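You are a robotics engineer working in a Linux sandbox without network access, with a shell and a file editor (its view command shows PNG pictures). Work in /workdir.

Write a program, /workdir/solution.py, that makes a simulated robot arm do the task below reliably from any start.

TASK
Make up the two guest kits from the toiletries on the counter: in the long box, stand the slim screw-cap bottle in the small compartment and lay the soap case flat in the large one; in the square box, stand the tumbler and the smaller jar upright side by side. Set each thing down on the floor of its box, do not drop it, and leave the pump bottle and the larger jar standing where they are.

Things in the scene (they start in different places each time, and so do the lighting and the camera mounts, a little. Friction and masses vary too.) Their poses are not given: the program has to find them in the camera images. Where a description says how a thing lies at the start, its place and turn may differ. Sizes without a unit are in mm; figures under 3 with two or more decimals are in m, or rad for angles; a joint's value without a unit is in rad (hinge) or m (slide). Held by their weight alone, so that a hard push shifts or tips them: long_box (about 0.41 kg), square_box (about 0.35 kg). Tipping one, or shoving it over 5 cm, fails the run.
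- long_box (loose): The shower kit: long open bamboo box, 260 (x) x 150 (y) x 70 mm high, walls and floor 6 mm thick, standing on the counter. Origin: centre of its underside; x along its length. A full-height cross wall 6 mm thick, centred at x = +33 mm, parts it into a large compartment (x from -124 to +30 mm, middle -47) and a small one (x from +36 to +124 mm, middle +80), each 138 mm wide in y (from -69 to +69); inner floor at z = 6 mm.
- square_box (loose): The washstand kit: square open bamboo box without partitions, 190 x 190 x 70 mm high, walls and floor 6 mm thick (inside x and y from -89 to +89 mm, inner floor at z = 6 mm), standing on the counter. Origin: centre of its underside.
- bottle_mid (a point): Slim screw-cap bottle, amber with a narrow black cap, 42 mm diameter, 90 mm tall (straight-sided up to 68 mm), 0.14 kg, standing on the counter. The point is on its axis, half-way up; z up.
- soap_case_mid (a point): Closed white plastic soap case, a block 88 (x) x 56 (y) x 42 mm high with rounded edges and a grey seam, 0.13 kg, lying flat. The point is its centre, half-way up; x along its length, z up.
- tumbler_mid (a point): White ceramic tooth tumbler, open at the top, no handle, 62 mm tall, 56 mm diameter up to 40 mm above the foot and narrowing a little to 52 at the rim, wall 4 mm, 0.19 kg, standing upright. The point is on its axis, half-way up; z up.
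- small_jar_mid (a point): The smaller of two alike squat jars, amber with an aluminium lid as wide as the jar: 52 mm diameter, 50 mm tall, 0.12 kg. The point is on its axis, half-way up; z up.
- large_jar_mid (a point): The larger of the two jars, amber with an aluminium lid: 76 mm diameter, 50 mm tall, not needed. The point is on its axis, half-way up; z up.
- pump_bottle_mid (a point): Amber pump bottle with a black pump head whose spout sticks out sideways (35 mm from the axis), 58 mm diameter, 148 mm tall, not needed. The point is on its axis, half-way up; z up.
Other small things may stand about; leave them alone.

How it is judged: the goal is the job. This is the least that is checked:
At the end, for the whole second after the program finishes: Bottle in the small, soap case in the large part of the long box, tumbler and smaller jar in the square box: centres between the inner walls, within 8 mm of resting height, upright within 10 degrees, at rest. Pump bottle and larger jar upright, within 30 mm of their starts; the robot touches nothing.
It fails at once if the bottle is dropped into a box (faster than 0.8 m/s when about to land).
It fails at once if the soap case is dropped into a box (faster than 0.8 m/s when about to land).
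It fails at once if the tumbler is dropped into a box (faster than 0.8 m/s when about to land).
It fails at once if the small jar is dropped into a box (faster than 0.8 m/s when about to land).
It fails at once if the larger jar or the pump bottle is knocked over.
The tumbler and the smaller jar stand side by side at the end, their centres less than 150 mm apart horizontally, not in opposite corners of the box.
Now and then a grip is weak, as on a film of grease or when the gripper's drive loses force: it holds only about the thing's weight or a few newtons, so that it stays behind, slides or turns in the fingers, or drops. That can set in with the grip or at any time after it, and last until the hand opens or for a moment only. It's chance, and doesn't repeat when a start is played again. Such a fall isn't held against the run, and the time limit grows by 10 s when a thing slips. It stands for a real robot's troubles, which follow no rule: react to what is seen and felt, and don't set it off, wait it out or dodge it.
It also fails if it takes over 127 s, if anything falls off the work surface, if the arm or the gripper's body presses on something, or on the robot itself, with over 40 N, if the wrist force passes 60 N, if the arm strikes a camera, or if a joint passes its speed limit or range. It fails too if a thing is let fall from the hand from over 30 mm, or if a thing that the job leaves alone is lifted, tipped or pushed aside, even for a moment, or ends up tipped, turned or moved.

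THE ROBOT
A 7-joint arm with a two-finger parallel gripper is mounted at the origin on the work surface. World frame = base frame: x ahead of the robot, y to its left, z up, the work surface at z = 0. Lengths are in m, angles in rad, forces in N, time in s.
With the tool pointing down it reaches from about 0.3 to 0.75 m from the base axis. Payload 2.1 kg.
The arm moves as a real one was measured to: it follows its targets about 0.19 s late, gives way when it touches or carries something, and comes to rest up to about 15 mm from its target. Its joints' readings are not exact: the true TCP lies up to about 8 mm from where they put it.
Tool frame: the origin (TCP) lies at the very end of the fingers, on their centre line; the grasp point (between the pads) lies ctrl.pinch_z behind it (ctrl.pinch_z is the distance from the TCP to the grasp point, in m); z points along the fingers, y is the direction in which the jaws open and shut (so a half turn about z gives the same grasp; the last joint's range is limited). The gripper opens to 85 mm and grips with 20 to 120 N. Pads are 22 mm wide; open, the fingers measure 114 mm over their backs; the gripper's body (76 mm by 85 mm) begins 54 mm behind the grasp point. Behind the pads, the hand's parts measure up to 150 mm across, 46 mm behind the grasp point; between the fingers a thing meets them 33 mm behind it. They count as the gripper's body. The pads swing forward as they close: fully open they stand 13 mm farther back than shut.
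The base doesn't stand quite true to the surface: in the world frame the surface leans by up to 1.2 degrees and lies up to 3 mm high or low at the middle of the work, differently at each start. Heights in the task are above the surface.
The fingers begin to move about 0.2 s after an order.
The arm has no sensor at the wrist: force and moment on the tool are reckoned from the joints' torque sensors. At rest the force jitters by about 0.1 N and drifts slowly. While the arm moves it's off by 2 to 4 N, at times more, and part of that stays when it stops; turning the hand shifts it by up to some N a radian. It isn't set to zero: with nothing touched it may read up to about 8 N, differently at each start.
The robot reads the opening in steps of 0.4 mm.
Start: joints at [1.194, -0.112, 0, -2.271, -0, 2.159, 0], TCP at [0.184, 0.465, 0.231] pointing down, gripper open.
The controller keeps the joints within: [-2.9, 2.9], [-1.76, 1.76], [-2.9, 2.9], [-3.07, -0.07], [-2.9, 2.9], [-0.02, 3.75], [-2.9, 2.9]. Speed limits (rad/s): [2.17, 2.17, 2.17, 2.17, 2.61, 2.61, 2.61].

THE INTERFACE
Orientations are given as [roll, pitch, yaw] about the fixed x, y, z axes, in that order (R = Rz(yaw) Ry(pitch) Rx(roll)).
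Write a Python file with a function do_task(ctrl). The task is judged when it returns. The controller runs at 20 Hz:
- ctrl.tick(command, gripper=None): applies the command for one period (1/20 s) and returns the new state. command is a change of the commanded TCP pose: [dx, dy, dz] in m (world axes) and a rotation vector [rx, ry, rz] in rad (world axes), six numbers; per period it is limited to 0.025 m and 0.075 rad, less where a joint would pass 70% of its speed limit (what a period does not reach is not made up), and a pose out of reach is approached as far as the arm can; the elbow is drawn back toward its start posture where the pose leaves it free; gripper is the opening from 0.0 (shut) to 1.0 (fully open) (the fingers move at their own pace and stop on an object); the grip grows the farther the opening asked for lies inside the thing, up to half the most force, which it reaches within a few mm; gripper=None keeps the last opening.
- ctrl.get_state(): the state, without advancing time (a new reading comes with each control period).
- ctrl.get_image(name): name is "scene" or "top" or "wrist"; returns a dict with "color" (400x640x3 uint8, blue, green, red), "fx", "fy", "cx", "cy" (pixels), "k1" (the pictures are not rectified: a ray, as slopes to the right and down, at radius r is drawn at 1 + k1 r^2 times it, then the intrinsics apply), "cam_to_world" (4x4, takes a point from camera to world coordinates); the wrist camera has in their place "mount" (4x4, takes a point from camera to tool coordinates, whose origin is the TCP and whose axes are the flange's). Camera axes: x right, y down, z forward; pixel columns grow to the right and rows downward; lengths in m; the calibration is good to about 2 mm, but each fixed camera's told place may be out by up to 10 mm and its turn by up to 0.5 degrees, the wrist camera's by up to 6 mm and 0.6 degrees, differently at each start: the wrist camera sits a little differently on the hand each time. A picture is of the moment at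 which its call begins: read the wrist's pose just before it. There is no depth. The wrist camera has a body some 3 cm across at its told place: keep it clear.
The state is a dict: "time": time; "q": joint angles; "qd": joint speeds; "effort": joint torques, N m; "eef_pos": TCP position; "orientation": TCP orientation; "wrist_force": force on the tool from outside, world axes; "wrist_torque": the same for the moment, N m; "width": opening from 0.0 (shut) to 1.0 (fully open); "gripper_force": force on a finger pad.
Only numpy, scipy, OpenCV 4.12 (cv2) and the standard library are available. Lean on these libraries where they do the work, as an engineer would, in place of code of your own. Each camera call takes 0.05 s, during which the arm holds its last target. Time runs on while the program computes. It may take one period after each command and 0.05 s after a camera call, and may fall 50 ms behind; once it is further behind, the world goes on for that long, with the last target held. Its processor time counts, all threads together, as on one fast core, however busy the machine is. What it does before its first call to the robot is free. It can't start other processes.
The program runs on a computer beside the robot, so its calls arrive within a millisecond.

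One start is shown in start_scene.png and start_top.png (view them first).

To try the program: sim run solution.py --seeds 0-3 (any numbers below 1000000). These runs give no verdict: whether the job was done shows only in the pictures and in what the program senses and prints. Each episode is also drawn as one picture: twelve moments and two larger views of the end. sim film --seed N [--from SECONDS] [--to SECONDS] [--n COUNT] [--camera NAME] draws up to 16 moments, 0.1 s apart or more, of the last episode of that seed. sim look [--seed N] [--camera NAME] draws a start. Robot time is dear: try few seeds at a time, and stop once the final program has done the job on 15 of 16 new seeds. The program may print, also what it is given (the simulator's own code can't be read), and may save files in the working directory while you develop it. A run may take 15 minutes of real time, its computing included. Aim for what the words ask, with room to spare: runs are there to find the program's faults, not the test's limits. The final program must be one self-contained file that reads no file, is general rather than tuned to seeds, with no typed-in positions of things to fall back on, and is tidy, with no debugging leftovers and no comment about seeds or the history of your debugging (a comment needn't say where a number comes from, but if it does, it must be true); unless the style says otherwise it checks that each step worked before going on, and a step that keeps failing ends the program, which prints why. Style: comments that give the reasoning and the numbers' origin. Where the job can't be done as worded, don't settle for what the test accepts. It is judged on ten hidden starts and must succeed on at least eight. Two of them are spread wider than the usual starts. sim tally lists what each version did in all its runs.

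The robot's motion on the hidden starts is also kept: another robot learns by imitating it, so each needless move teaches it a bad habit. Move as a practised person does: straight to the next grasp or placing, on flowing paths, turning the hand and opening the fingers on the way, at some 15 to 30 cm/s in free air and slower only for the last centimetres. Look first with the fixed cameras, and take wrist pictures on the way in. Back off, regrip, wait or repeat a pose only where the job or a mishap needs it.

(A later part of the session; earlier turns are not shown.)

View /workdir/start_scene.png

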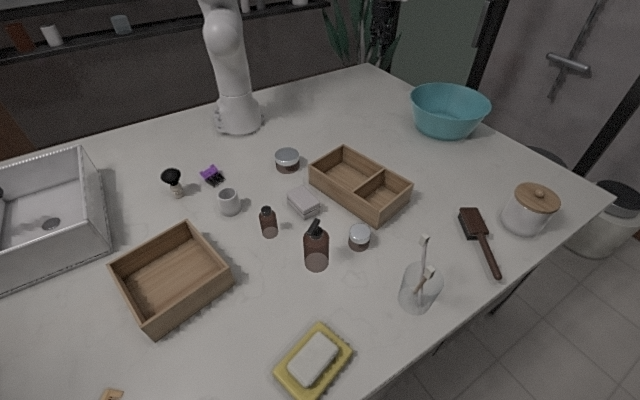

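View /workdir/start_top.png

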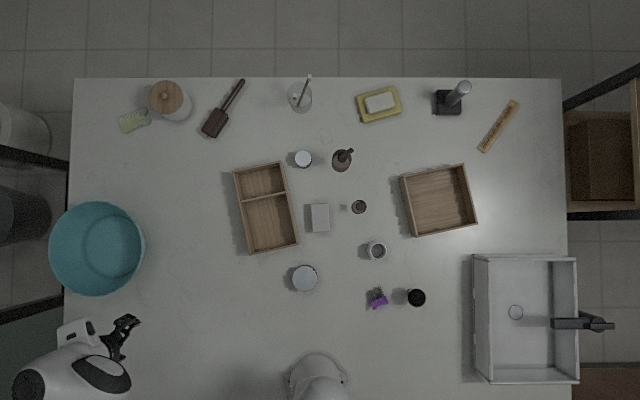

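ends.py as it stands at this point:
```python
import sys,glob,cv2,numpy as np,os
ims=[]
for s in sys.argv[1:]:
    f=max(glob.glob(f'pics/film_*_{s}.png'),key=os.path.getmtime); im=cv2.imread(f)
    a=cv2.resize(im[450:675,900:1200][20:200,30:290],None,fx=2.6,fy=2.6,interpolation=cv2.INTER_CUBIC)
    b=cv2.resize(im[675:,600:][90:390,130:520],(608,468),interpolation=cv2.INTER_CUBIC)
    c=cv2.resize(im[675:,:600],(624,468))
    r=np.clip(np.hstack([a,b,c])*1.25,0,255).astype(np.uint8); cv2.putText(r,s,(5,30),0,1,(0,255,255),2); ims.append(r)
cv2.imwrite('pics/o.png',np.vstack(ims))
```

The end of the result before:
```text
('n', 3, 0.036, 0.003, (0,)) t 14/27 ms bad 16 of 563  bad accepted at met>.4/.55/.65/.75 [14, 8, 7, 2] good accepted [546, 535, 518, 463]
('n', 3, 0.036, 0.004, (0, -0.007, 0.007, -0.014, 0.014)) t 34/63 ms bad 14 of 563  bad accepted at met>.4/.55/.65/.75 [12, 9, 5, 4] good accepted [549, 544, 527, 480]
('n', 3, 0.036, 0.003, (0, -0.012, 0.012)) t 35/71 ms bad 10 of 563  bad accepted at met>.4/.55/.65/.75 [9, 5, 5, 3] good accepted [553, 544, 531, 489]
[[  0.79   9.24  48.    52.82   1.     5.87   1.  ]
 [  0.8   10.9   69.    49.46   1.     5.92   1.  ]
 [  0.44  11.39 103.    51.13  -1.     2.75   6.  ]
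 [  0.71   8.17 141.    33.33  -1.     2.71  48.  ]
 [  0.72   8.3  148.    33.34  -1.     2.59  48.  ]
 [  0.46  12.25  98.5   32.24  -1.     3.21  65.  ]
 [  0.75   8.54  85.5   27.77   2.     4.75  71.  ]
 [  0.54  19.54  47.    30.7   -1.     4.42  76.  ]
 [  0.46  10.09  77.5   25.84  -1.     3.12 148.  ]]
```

```bash
cd /workdir; mv runs/* old/; sim run dev.py --seeds 306,211 > a.txt 2>&1; grep -v -E '^\s+(next|down)' a.txt | cut -c1-200; python3 - <<'E'
import pickle,glob
for f in sorted(glob.glob('/workdir/runs/*')):
  R=pickle.load(open(f,'rb')); L=[l for l in R['log'] if l.startswith('locate')]
  print('\n'.join(L[:4]+[l for l in L[4:] if l.split(']')[1].split()[1]!='0.50' or float(l.split(']')[1].split()[0])<.6])); print()
E
sed -n '/def locate/,/def shows/p' solution.py
```

```text
seed 306: ran (35.29 s, 4.44 s of it while the program computed)
  peaks (forces smoothed over 0.04 s; joint_speed as a share of its limit): {'wrist_N': 9.98, 'joint_speed': 0.45}
  printed:
    grip tumbler 8.09 54.15 65.14 [-1.83 -0.81 18.38] [1.39 1.29 1.67]
    placed tumbler 0.94 [-36.91  -4.13   6.  ]
    grip bottle 14.39 40.18 60.77 [-0.12  0.62 41.61] [-0.3   0.36  0.44]
    placed bottle 0.98 [79.5  -0.46  6.  ]
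    grip small jar 20.89 50.66 63.25 [-0.74 -2.73 15.94] [ 2.22 -1.6   2.43]
    placed small jar 0.94 [40.71 -3.87  6.  ]
    grip soap case 28.79 54.85 65.67 [-1.26  1.38 13.31] [ 1.77 -0.51  0.6 ]
    placed soap case 0.93 [-46.93   2.47   6.  ]
    Both kits are made up.
    end 33.9417
seed 211: ran (35.89 s, 2.39 s of it while the program computed)
  peaks (forces smoothed over 0.04 s; joint_speed as a share of its limit): {'wrist_N': 10.78, 'joint_speed': 0.37}
  printed:
    grip soap case 6.29 54.85 64.51 [-0.86 -1.17 13.22] [1.38 0.39 0.51]
    soap case: the grip has weakened
    grip soap case 8.84 54.85 64.86 [-1.76 -1.17 14.35] [1.59 1.28 1.65]
    placed soap case 1.00 [-43.28   0.52   6.  ]
    grip bottle 16.19 40.18 60.78 [-0.47  0.34 41.59] [0.19 0.29 0.43]
    placed bottle 0.98 [82.58 -1.61  6.  ]
    grip small jar 23.84 50.66 63.29 [-3.93 -0.46 15.97] [3.56 1.57 2.47]
    placed small jar 0.89 [41.72 -3.23  6.  ]
    grip tumbler 30.04 54.50 64.14 [-1.58 -3.02 16.97] [ 3.39 -0.18  0.25]
    placed tumbler 0.99 [-38.17  -4.12   6.  ]
    Both kits are made up.
    end 34.5417
seed 211 drawn, picture: /workdir/pics/film_116_211.png
seed 306 drawn, picture: /workdir/pics/film_116_306.png
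2 run
locate 5.59 ['sq', 'tu'] 0.97 0.55 4.26 [-13.69   6.16 -12.3   -1.36   3.76   0.1 ]
locate 6.04 ['sq', 'tu'] 0.88 0.50 3.27 [ 1.59  1.63  1.79 -4.48 -0.63 -3.4 ]
locate 6.49 ['sq', 'pu', 'tu'] 0.83 0.50 2.45 [ 1.52  0.28  1.98 -0.27 -2.49 -2.23]
locate 6.94 ['sq', 'pu', 'tu'] 0.77 0.50 1.93 [ 1.73 -0.35  0.57 -1.44  0.22 -1.15]
locate 21.44 [] 0.00 0.50 2.10 [-0. -0.  0. -0.  0.  0.]
locate 21.89 ['pu'] 0.00 0.50 3.25 [-0. -0.  0.  0. -0.  0.]
locate 29.34 [] 0.00 0.50 2.46 [-0.  0.  0. -0. -0.  0.]
locate 29.79 ['la'] 0.00 0.50 3.79 [-0.  0.  0. -0.  0.  0.]

locate 3.99 ['lo', 'so', 'la'] 0.82 0.55 4.04 [-18.43   1.54  -2.51  -2.19   7.78  -5.43]
locate 4.44 ['lo', 'pu', 'so', 'la'] 0.72 0.50 3.06 [ 1.45  1.14  1.89 -2.21  1.4   0.52]
locate 4.89 ['pu', 'so', 'bo', 'la'] 0.66 0.50 2.47 [ 2.53 -1.33  1.58  0.63  1.93 -0.03]
locate 5.34 ['so', 'bo', 'la'] 0.72 0.50 2.09 [ 1.78 -1.57  1.44  0.14  0.12 -1.08]
locate 16.74 [] 0.00 0.50 2.28 [-0. -0.  0. -0. -0.  0.]
locate 24.39 [] 0.00 0.50 2.27 [-0. -0.  0. -0.  0.  0.]

    def locate(self, view):
        """Correct the hand's place in the map, and the map itself, from a wrist picture."""
        # The doubt grows as the hand travels (the joint readings' errors change) and turns (the mount's does).
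        step = difference(view.T, self.last_eye)
        way, turn = np.linalg.norm(step[:3]), np.linalg.norm(step[3:])
        lever = np.eye(len(self.covariance))
        lever[:3, 3:6] = np.cross(np.eye(3), step[:3]).T
        self.covariance = lever @ self.covariance @ lever.T
        self.covariance[:6, :6] += spread([0.0005 + 0.012 * way + 0.002 * turn] * 3,
                                          [0.001 + 0.008 * way + 0.007 * turn] * 3)
        self.last_eye = view.T

        things = self.plan.others(self.held)
        load = [Thing(self.held.name, self.held.shape, self.tool() @ self.grip)] if self.held else []
        rows = np.ix_(*[np.concatenate([np.arange(6), *map(self.rows_of, things)])] * 2)
        saved = [(body, body.T) for body in (view, *things)]
        seen = [t for t in things if view.sees(t)]

        def attempt(prior, needed):
            met, covariance = fit([view], things, prior, (0.008, 0.004, 0.002), load)
            if met > needed:
                self.covariance[rows], self.located = covariance, True
                self.base = view.T @ inverse(self.mount) @ inverse(self.arm.pose())
            else:
                for body, T in saved:
                    body.T = T
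            return met > needed

        # A right fit meets some 0.6 to 1 of the edges. If there is none close by, search afresh, for which about
        # one whole toiletry must be in view (a box's straight edges say half as much).
        if self.located and attempt(self.covariance[rows], 0.5):
            return
        if sum(len(view.outline(t, load, shown_only=True)[0]) / (1 + (t.name in BOXES)) for t in seen) > 40:
            coarse = view.coarse(3)
            slide_camera(coarse, seen, 0.036, 0.003, (0, -0.012, 0.012), load)
            view.T = coarse.T
            prior = block_diag(spread(HAND_SIGMA), self.covariance[rows][6:, 6:])
            attempt(prior, 0.75 if self.located else 0.55)      # to overturn a known place takes a clear fit

    def shows(self, view, thing):
```

```bash
cd /workdir; md5sum solution.py; sim run solution.py --seeds 400-403 | grep -v drawn; python3 ends.py 400 401 402 403
```

View /workdir/pics/o.png

```text
2816305a8746b2079100aa40bbdcb0bf  solution.py
seed 400: ran (34.62 s, 3.37 s of it while the program computed)
  peaks (forces smoothed over 0.04 s; joint_speed as a share of its limit): {'wrist_N': 9.56, 'joint_speed': 0.45}
  printed:
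    Both kits are made up.
seed 401: ran (32.4 s, 2.4 s of it while the program computed)
  peaks (forces smoothed over 0.04 s; joint_speed as a share of its limit): {'wrist_N': 11.38, 'joint_speed': 0.44}
  printed:
    Both kits are made up.
seed 402: ran (32.32 s, 2.47 s of it while the program computed)
  peaks (forces smoothed over 0.04 s; joint_speed as a share of its limit): {'wrist_N': 8.14, 'joint_speed': 0.43}
  printed:
    Both kits are made up.
seed 403: ran (33.71 s, 3.71 s of it while the program computed)
  peaks (forces smoothed over 0.04 s; joint_speed as a share of its limit): {'wrist_N': 8.24, 'joint_speed': 0.37}
  printed:
    Both kits are made up.
4 run
```

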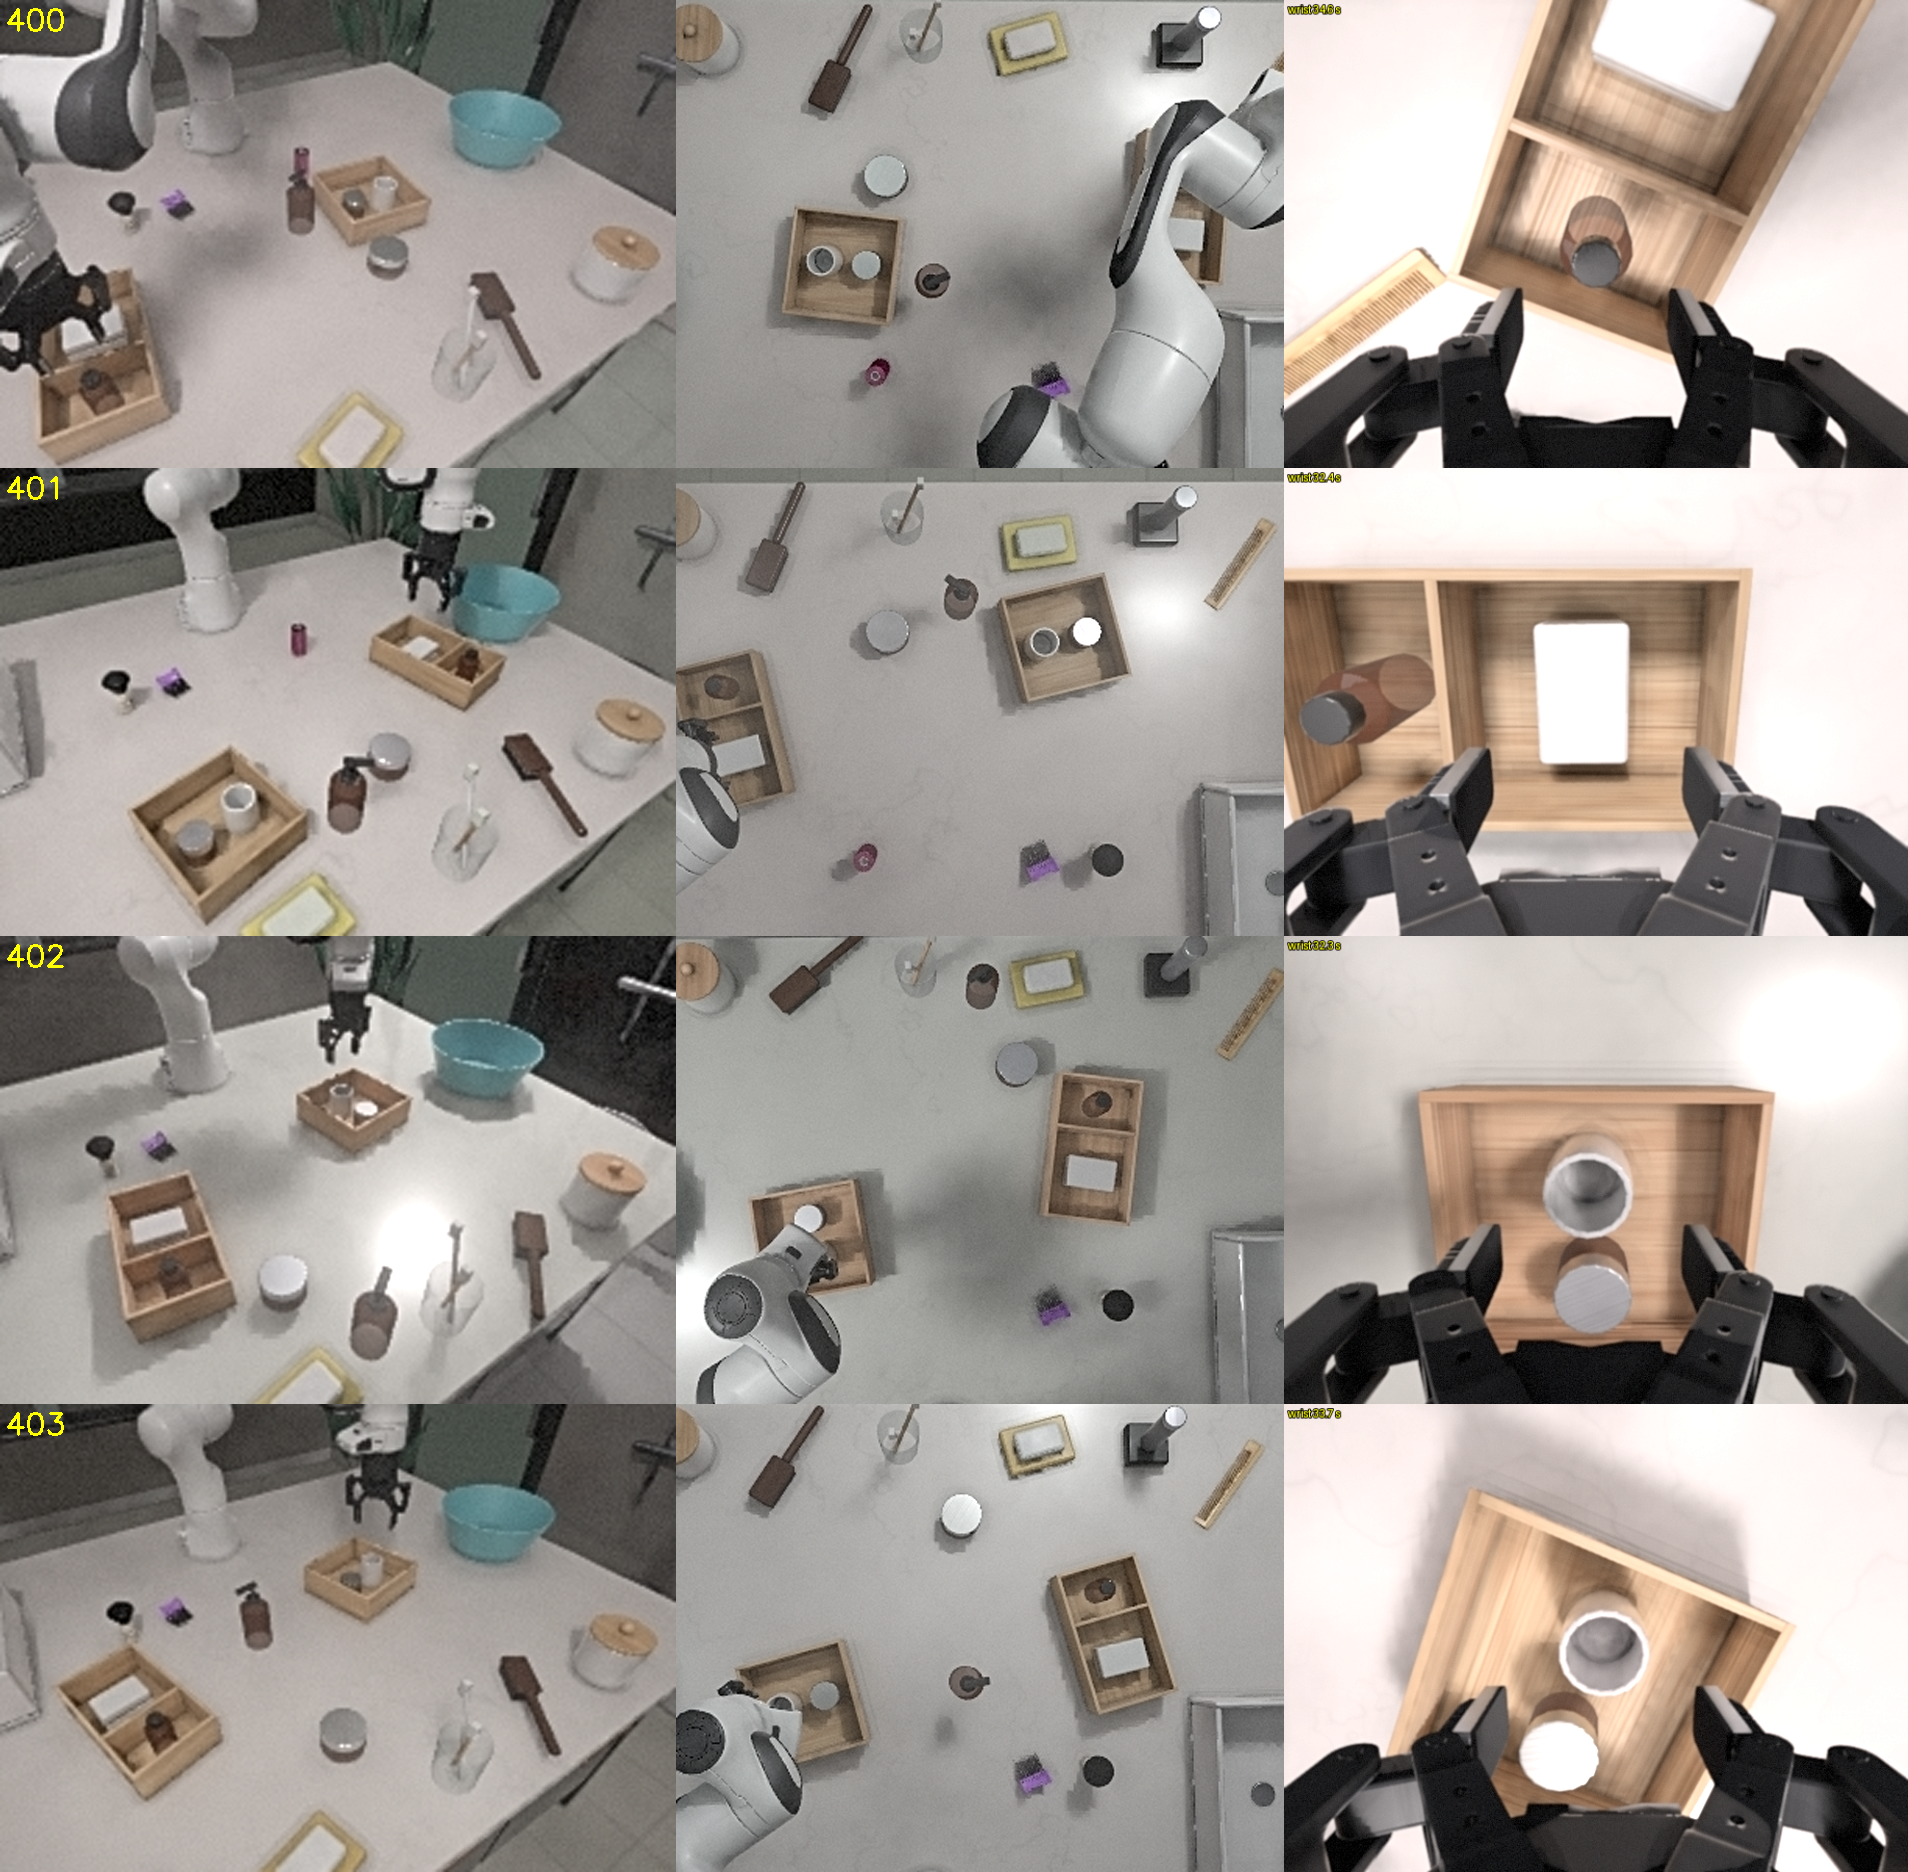

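```bash
cd /workdir; sim run solution.py --seeds 404-407 | grep -v drawn; python3 ends.py 404 405 406 407
```

View /workdir/pics/o.png

```text
seed 404: ran (35.13 s, 3.48 s of it while the program computed)
  peaks (forces smoothed over 0.04 s; joint_speed as a share of its limit): {'wrist_N': 13.64, 'joint_speed': 0.55}
  printed:
    Both kits are made up.
seed 405: ran (34.48 s, 2.98 s of it while the program computed)
  peaks (forces smoothed over 0.04 s; joint_speed as a share of its limit): {'wrist_N': 11.91, 'joint_speed': 0.37}
  printed:
    Both kits are made up.
seed 406: ran (33.42 s, 2.97 s of it while the program computed)
  peaks (forces smoothed over 0.04 s; joint_speed as a share of its limit): {'wrist_N': 10.34, 'joint_speed': 0.31}
  printed:
    Both kits are made up.
seed 407: ran (33.07 s, 3.48 s of it while the program computed)
  peaks (forces smoothed over 0.04 s; joint_speed as a share of its limit): {'wrist_N': 9.36, 'joint_speed': 0.43}
  printed:
    Both kits are made up.
4 run
```

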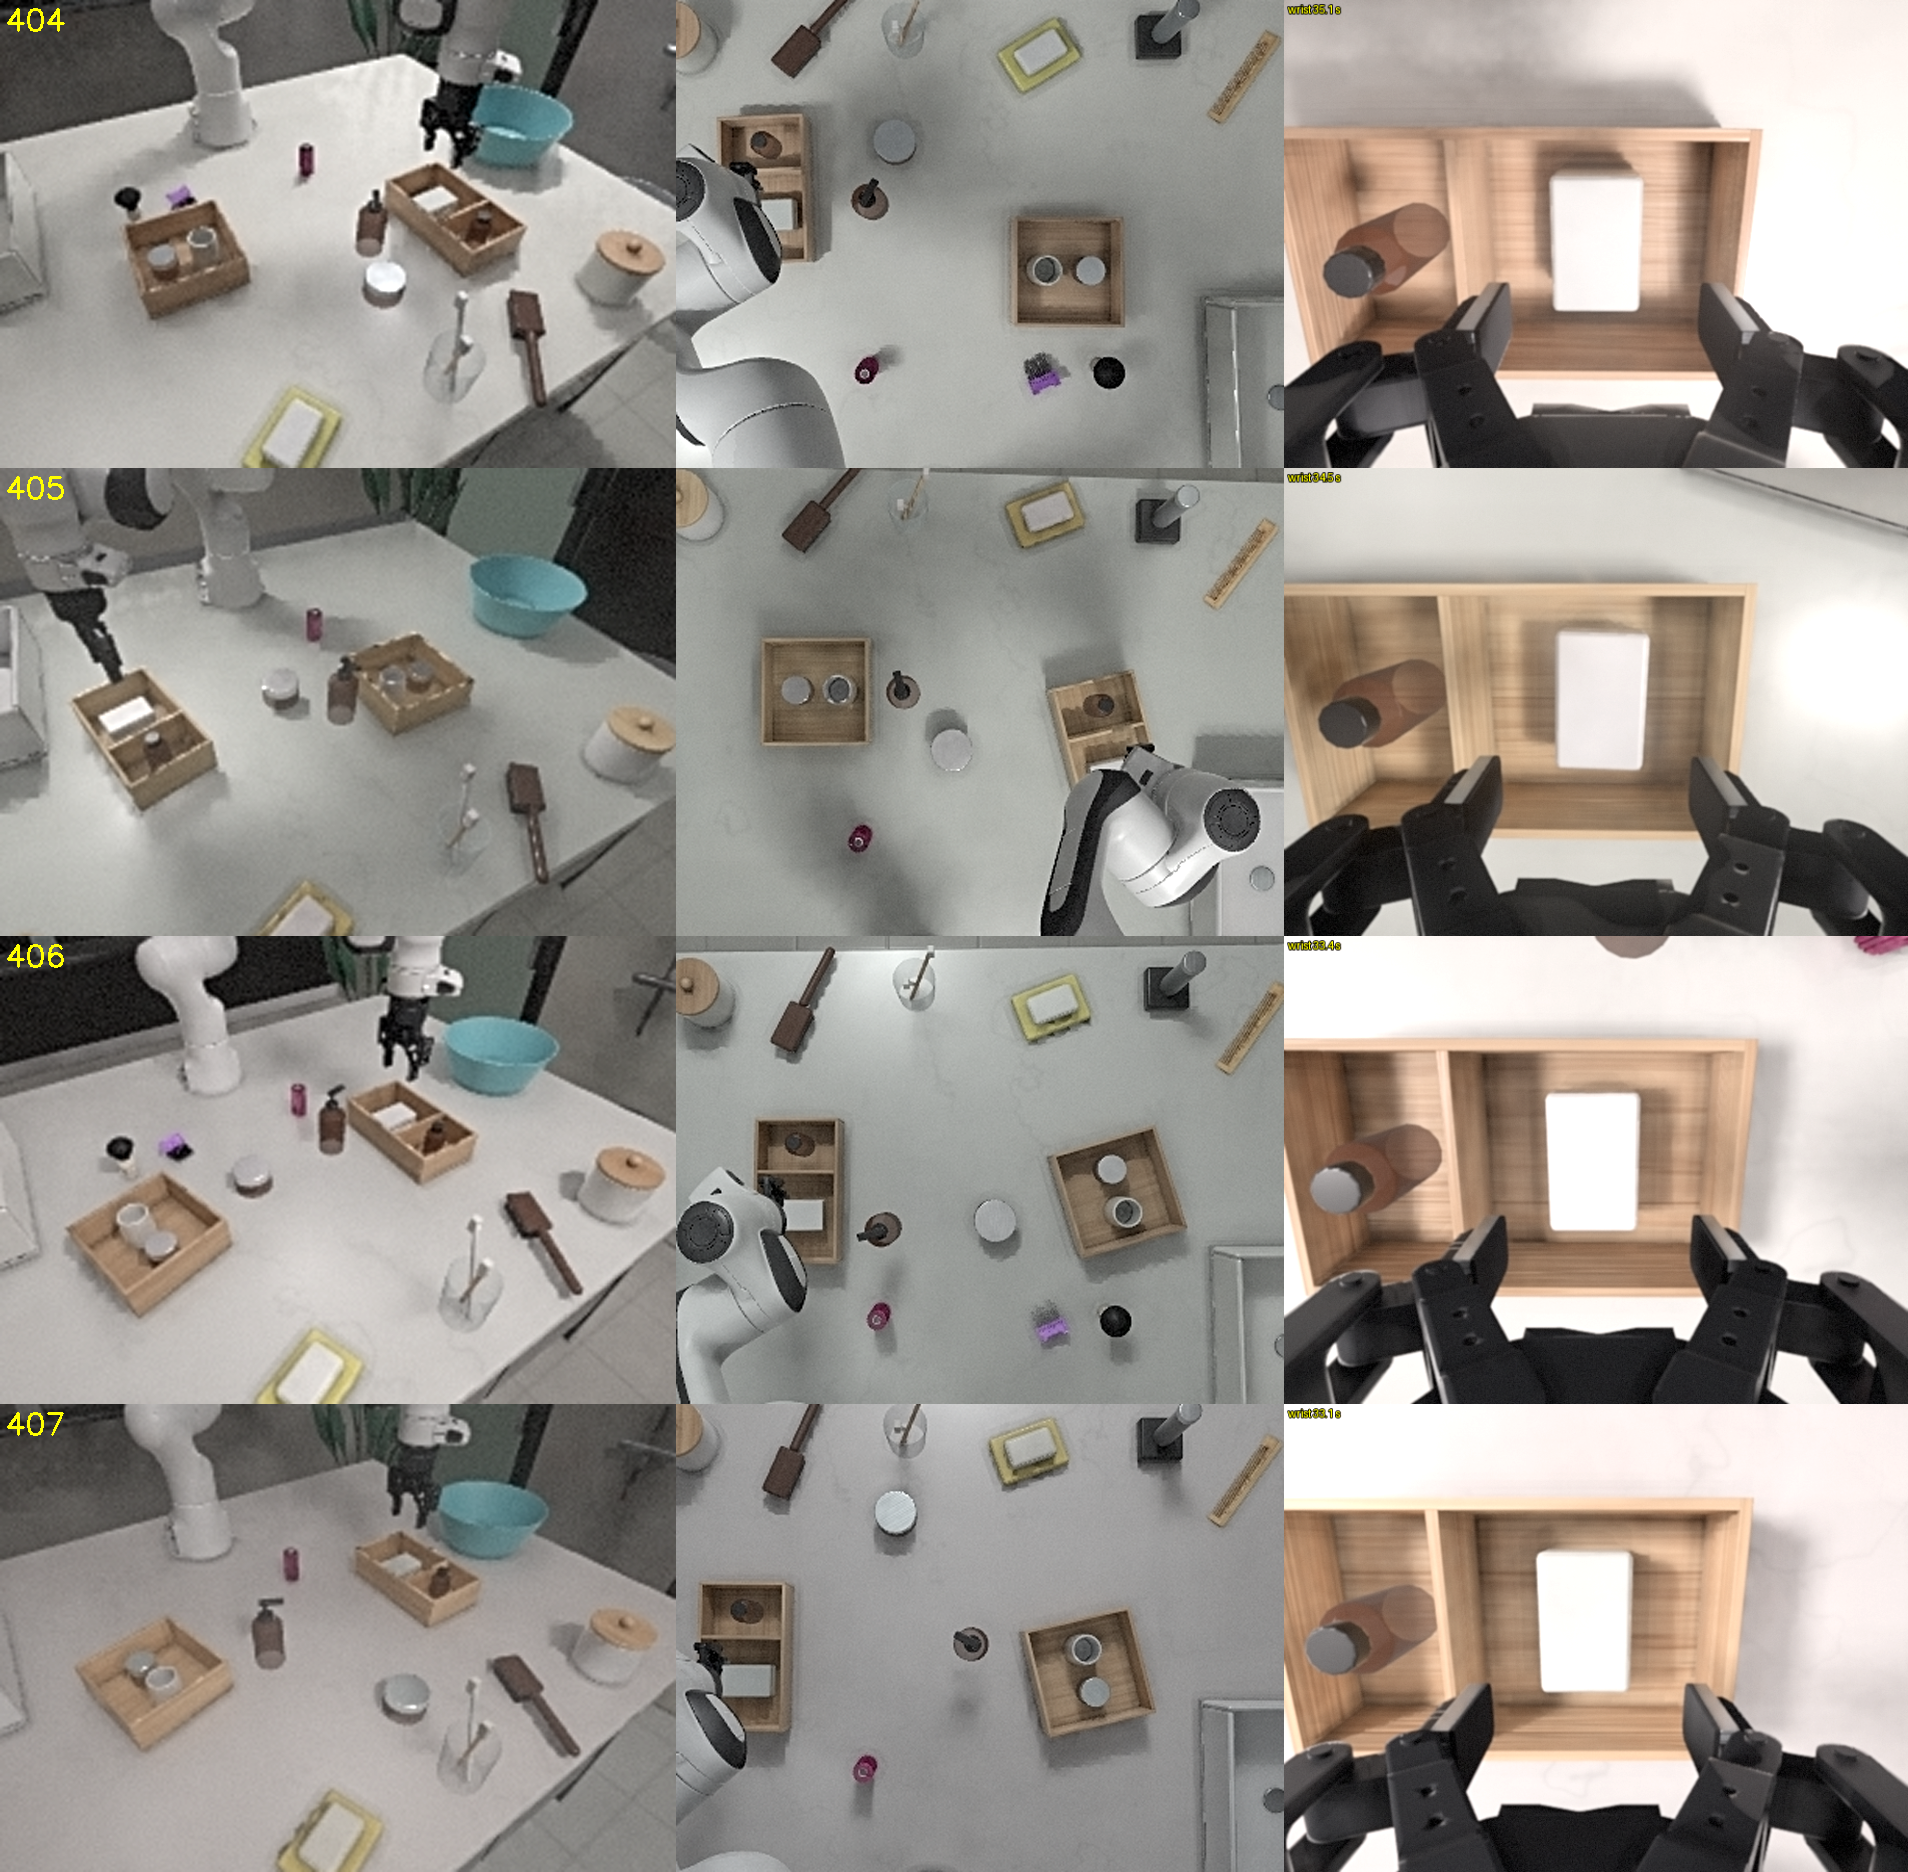

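```bash
cd /workdir; sim run solution.py --seeds 408-411 | grep -v drawn; python3 ends.py 408 409 410 411
```

View /workdir/pics/o.png

```text
seed 408: ran (37.35 s, 2.8 s of it while the program computed)
  peaks (forces smoothed over 0.04 s; joint_speed as a share of its limit): {'wrist_N': 12.85, 'joint_speed': 0.45}
  printed:
    bottle: the grip has weakened
    Both kits are made up.
seed 409: ran (33.77 s, 3.37 s of it while the program computed)
  peaks (forces smoothed over 0.04 s; joint_speed as a share of its limit): {'wrist_N': 11.52, 'joint_speed': 0.47}
  printed:
    Both kits are made up.
seed 410: ran (33.54 s, 3.84 s of it while the program computed)
  peaks (forces smoothed over 0.04 s; joint_speed as a share of its limit): {'wrist_N': 11.07, 'joint_speed': 0.44}
  printed:
    Both kits are made up.
seed 411: ran (34.75 s, 3.95 s of it while the program computed)
  peaks (forces smoothed over 0.04 s; joint_speed as a share of its limit): {'wrist_N': 8.29, 'joint_speed': 0.35}
  printed:
    Both kits are made up.
4 run
```

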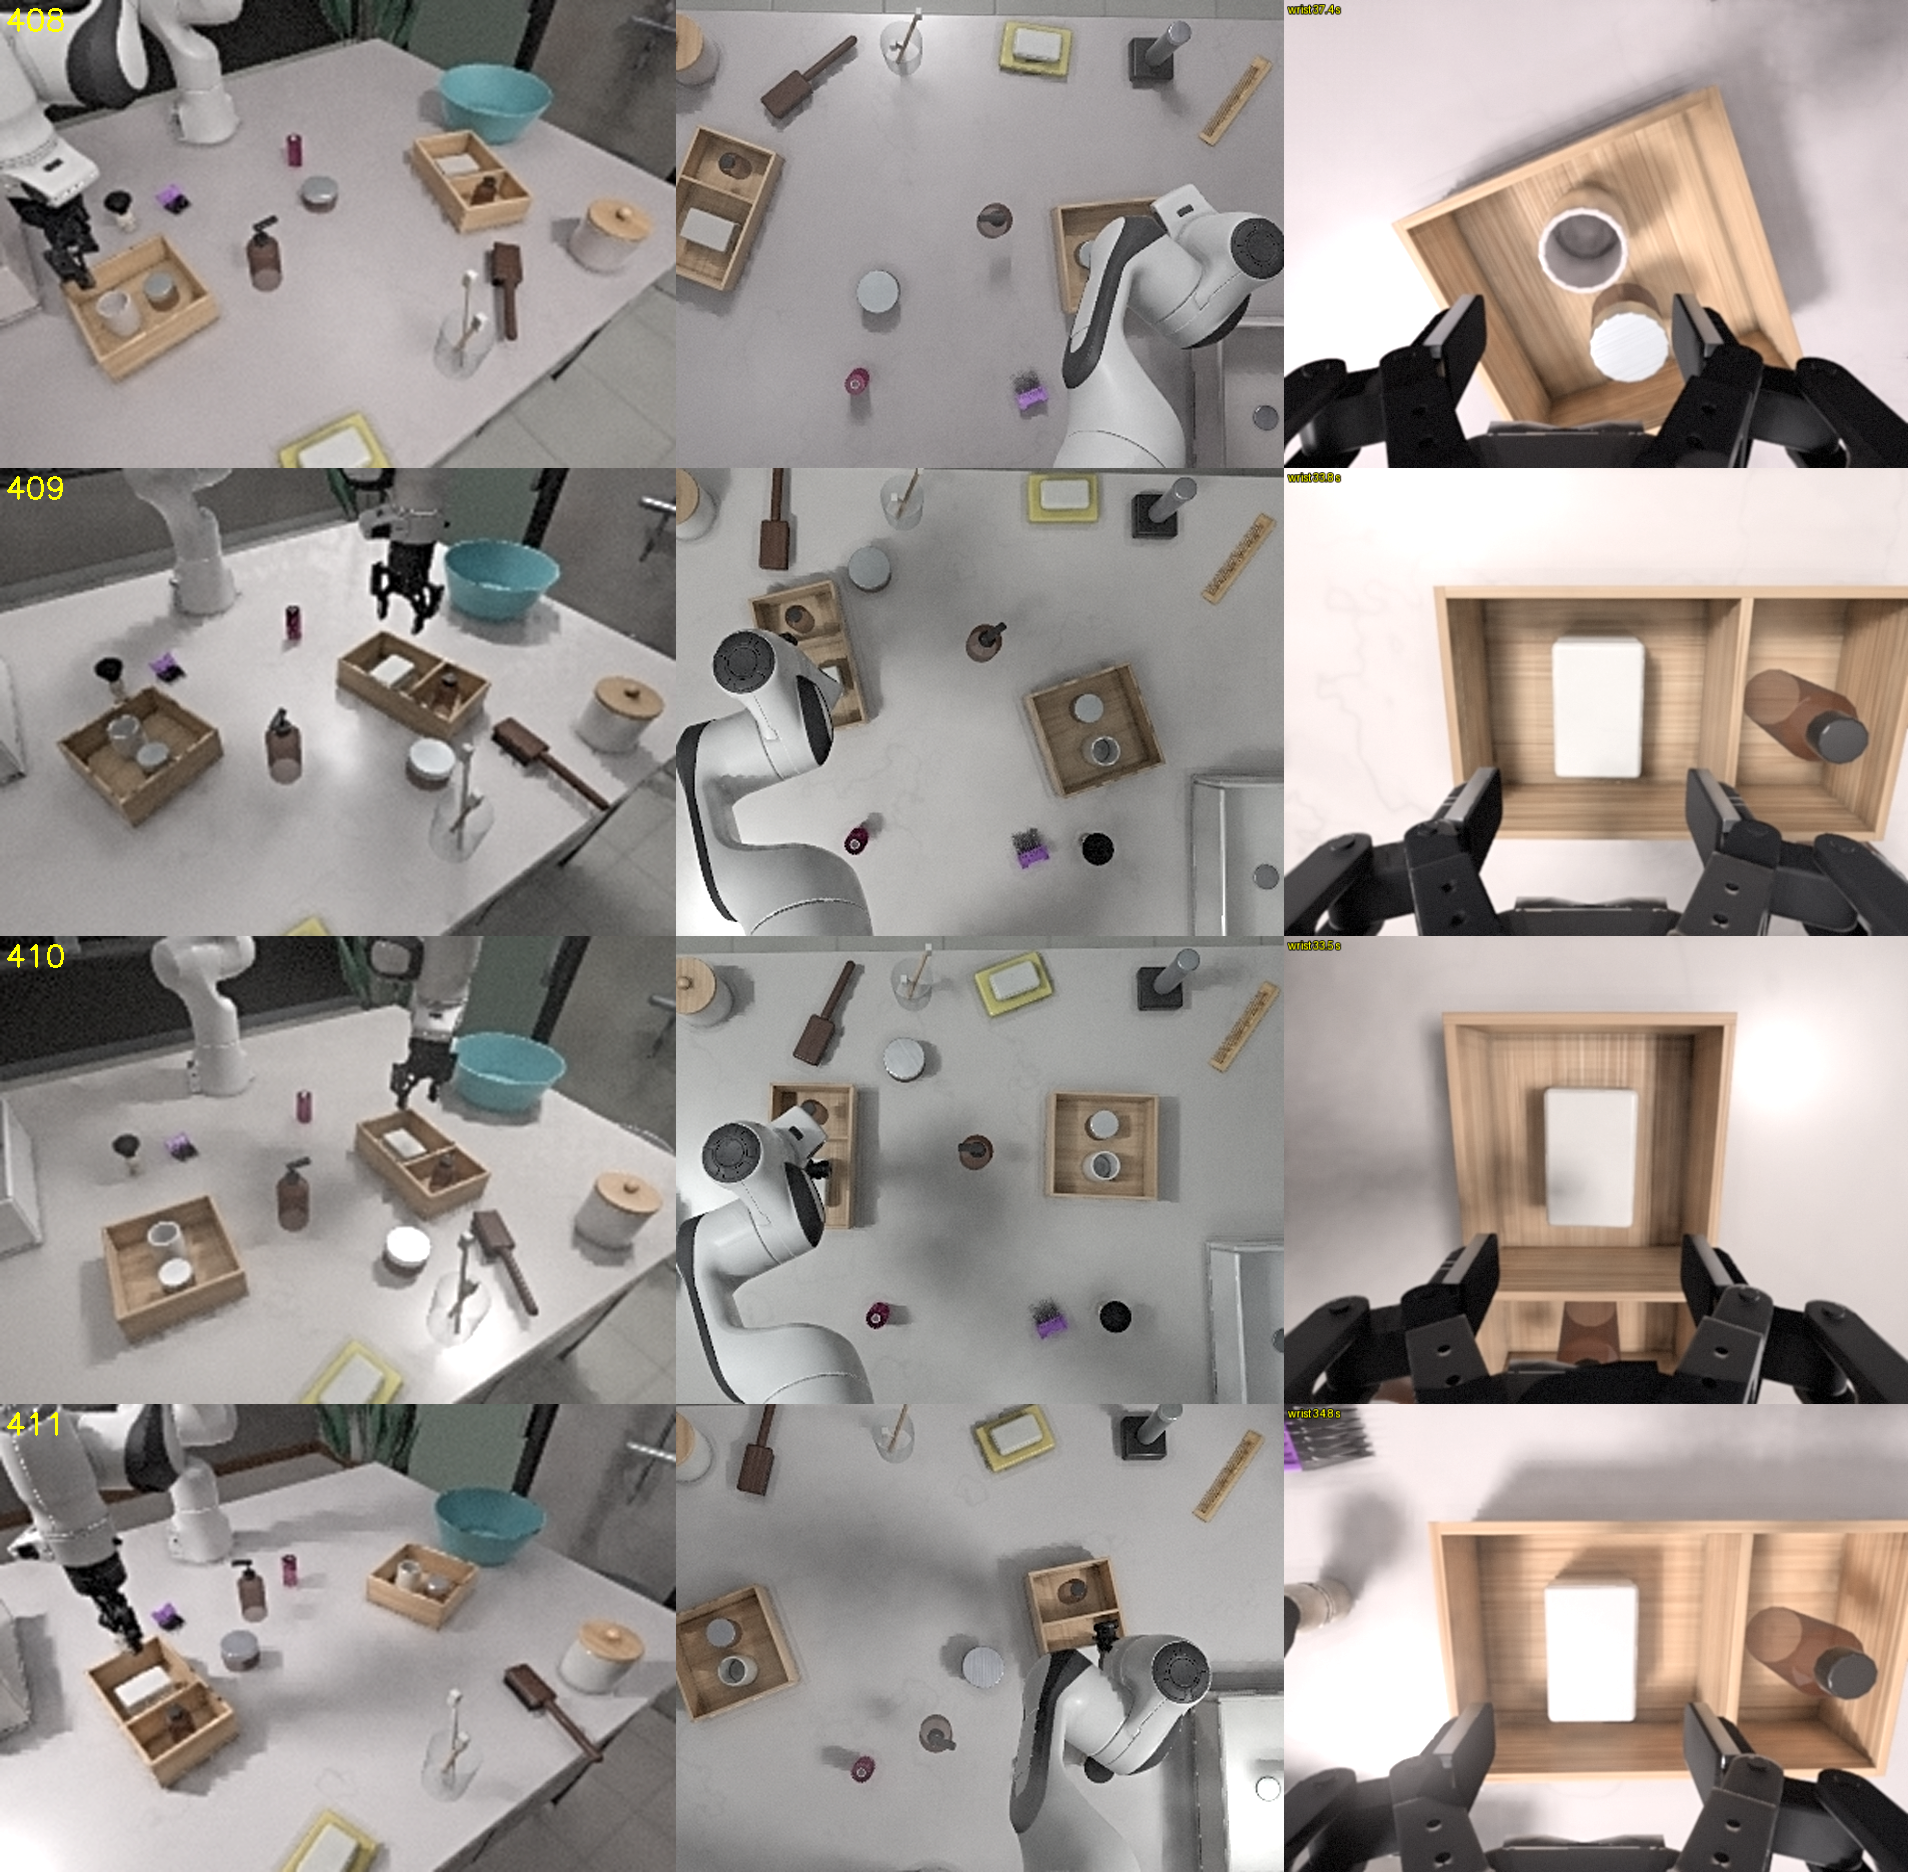

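```bash
cd /workdir; sim run solution.py --seeds 412-415 | grep -v drawn; python3 ends.py 412 413 414 415; sim tally; md5sum solution.py; wc -l solution.py; grep -n -E '^(import|from)|open\(|LOG|TRACE' solution.py
```

View /workdir/pics/o.png

```text
seed 412: ran (35.57 s, 2.42 s of it while the program computed)
  peaks (forces smoothed over 0.04 s; joint_speed as a share of its limit): {'wrist_N': 8.41, 'joint_speed': 0.43}
  printed:
    soap case: the grip has weakened
    Both kits are made up.
seed 413: ran (43.34 s, 6.54 s of it while the program computed)
  peaks (forces smoothed over 0.04 s; joint_speed as a share of its limit): {'wrist_N': 10.64, 'joint_speed': 0.48}
  printed:
    soap case: the grip has weakened
    soap case: slipped from the fingers
    Both kits are made up.
seed 414: ran (34.67 s, 2.62 s of it while the program computed)
  peaks (forces smoothed over 0.04 s; joint_speed as a share of its limit): {'wrist_N': 10.77, 'joint_speed': 0.43}
  printed:
    Both kits are made up.
seed 415: ran (34.28 s, 2.48 s of it while the program computed)
  peaks (forces smoothed over 0.04 s; joint_speed as a share of its limit): {'wrist_N': 10.22, 'joint_speed': 0.53}
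  printed:
    Both kits are made up.
4 run
versions 1-5: 71 runs
version 6, dev.py: 3 runs, on seeds 0-2; peak wrist force 11 N, highest fall 1 mm, largest shift of a thing to be left alone 0 mm
version 7, dev.py: 6 runs, on seeds 3-8; peak wrist force 12 N, highest fall 0 mm, largest shift of a thing to be left alone 0 mm
version 8, t1.py: 2 runs, on seeds 9-10; peak wrist force 20 N, highest fall 132 mm, largest shift of a thing to be left alone 0 mm
version 9, dev.py: 3 runs, on seeds 12,14,21; peak wrist force 12 N, highest fall 0 mm, largest shift of a thing to be left alone 0 mm
version 10, t1.py: 2 runs, on seeds 15-16; peak wrist force 24 N, highest fall 138 mm, largest shift of a thing to be left alone 3 mm
version 11, solution.py: 4 runs, on seeds 200-203; peak wrist force 11 N, highest fall 0 mm, largest shift of a thing to be left alone 0 mm
version 12, solution.py: 8 runs, on seeds 204-211; peak wrist force 13 N, highest fall 2 mm, largest shift of a thing to be left alone 0 mm
version 13, dev.py: 3 runs, on seeds 207,209,211; peak wrist force 24 N, highest fall 0 mm, largest shift of a thing to be left alone 0 mm
version 14, dev.py: 4 runs, on seeds 14,209,211,306; peak wrist force 11 N, highest fall 1 mm, largest shift of a thing to be left alone 0 mm
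version 15, solution.py: 8 runs, on seeds 300-307; peak wrist force 13 N, highest fall 0 mm, largest shift of a thing to be left alone 0 mm
version 16, dev.py: 2 runs, on seeds 211,306; peak wrist force 11 N, highest fall 0 mm, largest shift of a thing to be left alone 0 mm
version 17, solution.py as it stands: 16 runs, on seeds 400-415; peak wrist force 14 N, highest fall 0 mm, largest shift of a thing to be left alone 0 mm
2816305a8746b2079100aa40bbdcb0bf  solution.py
1523 solution.py
8:import copy
10:import cv2
11:import numpy as np
12:from scipy import ndimage
13:from scipy.linalg import block_diag
14:from scipy.spatial.transform import Rotation
```

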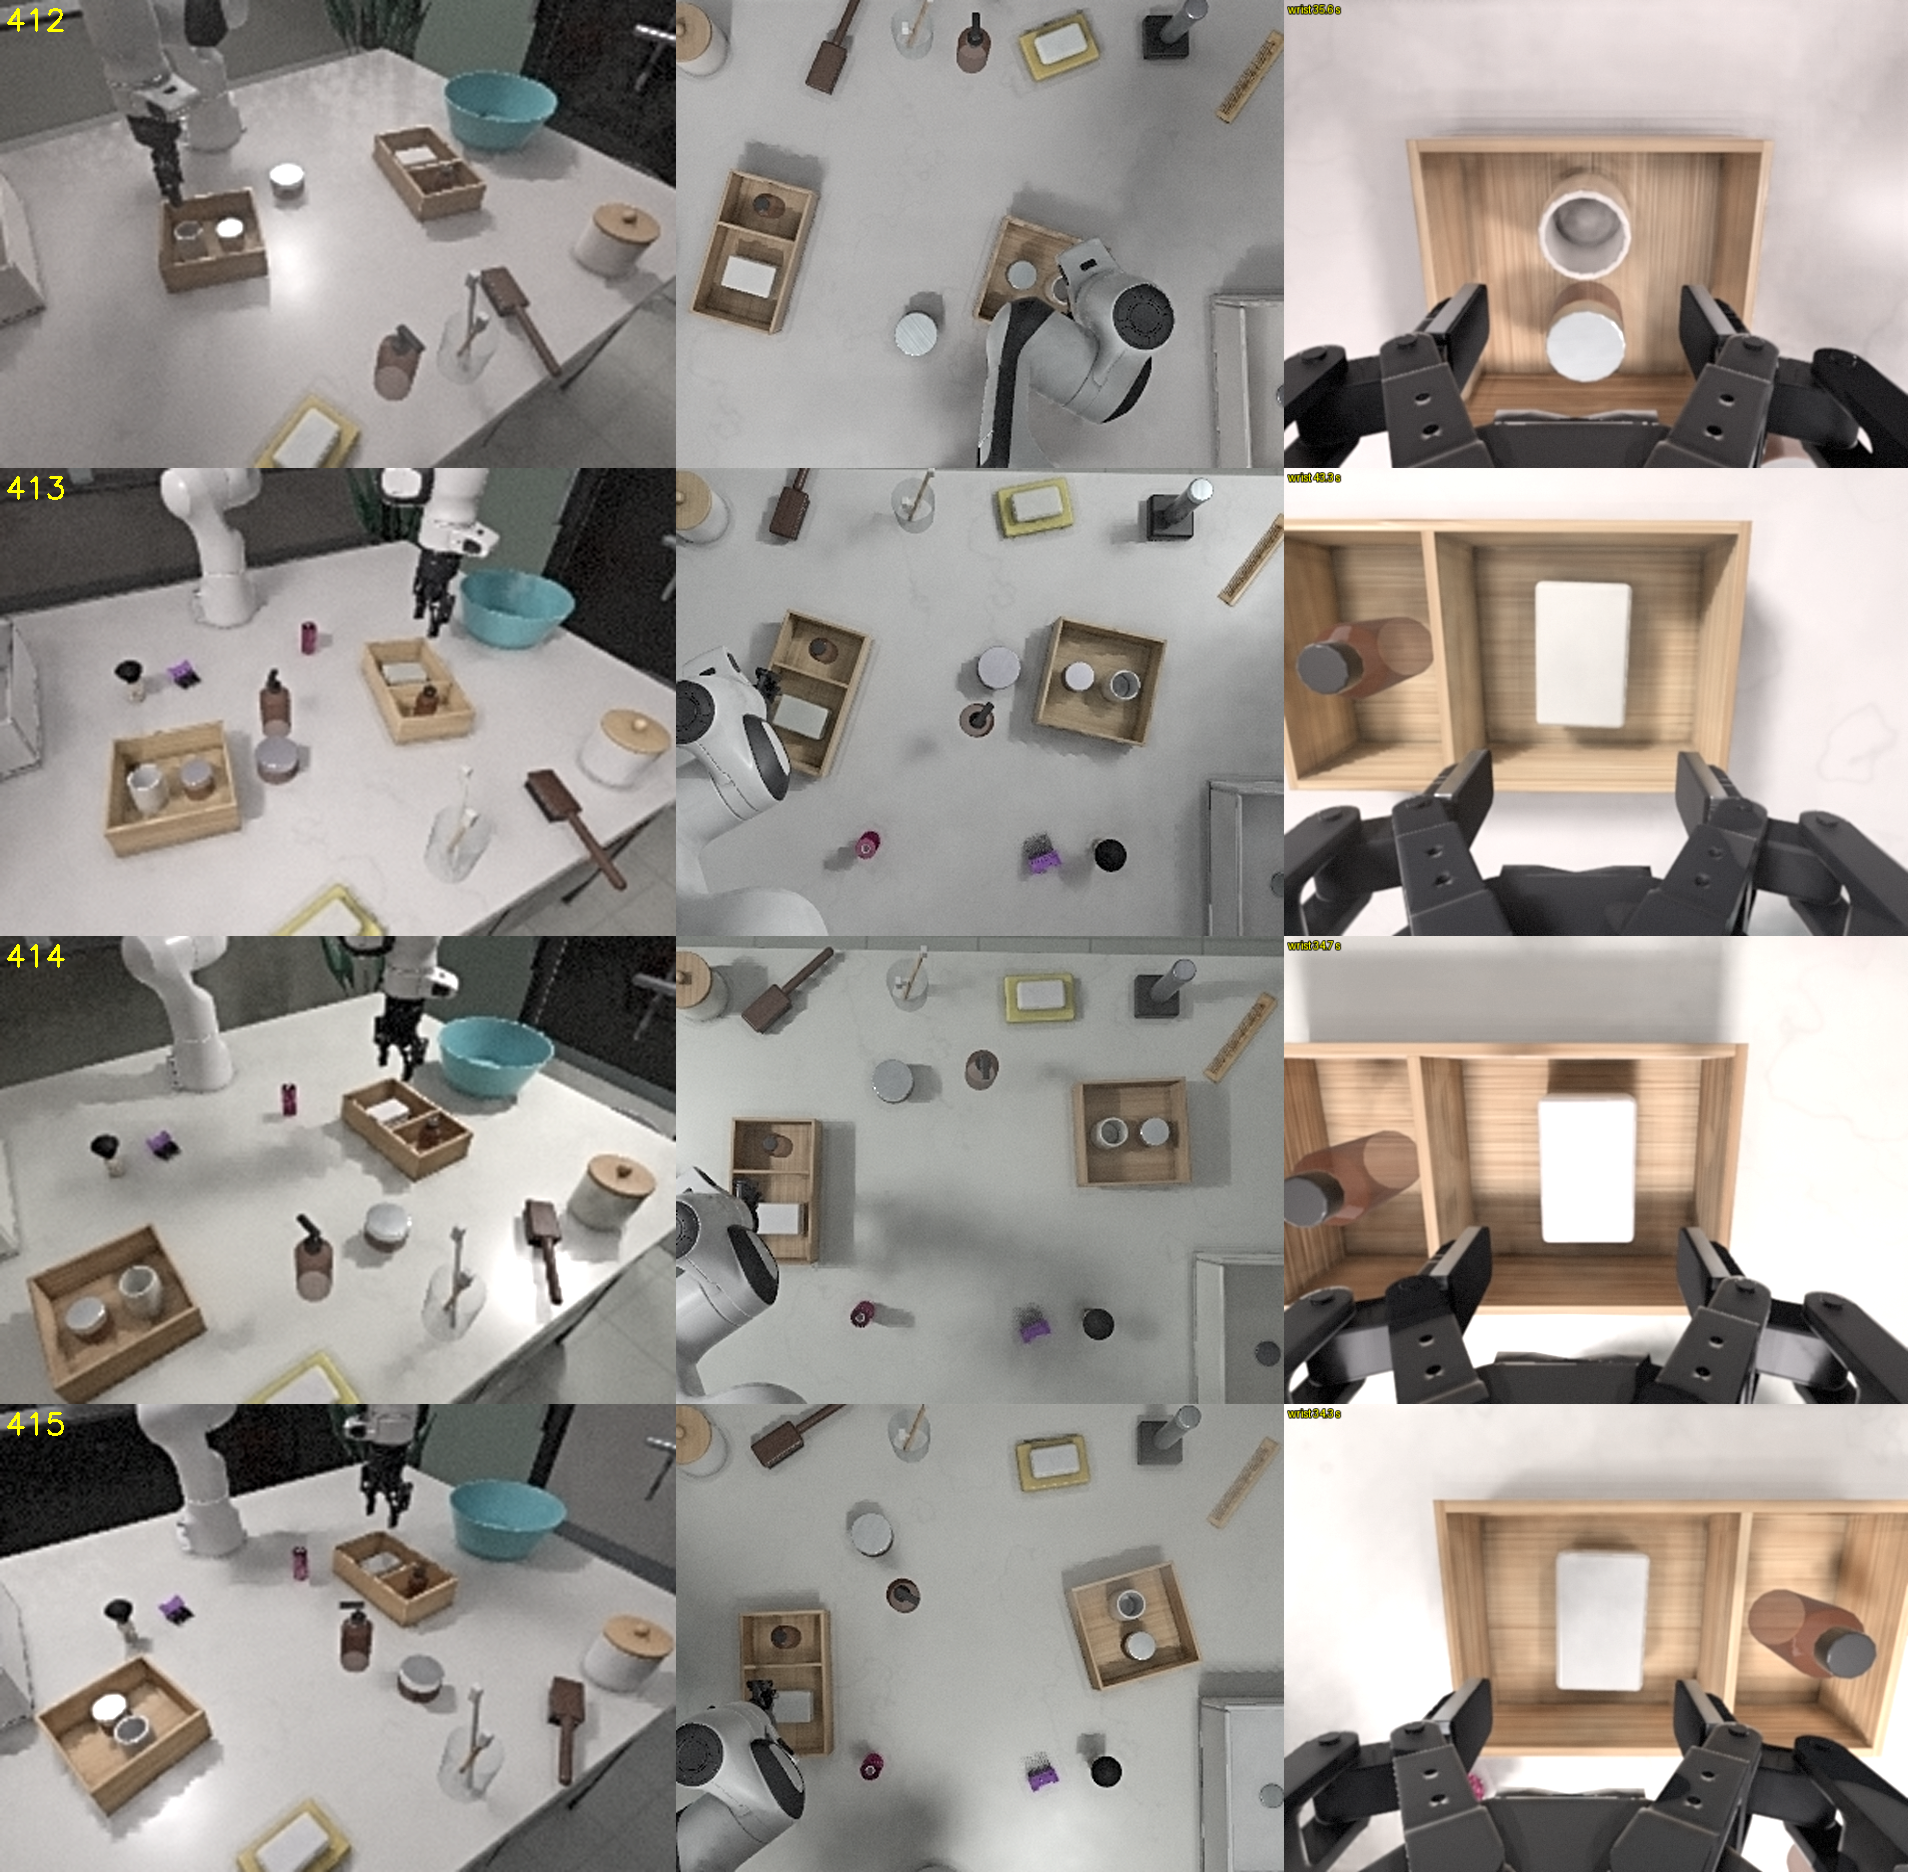

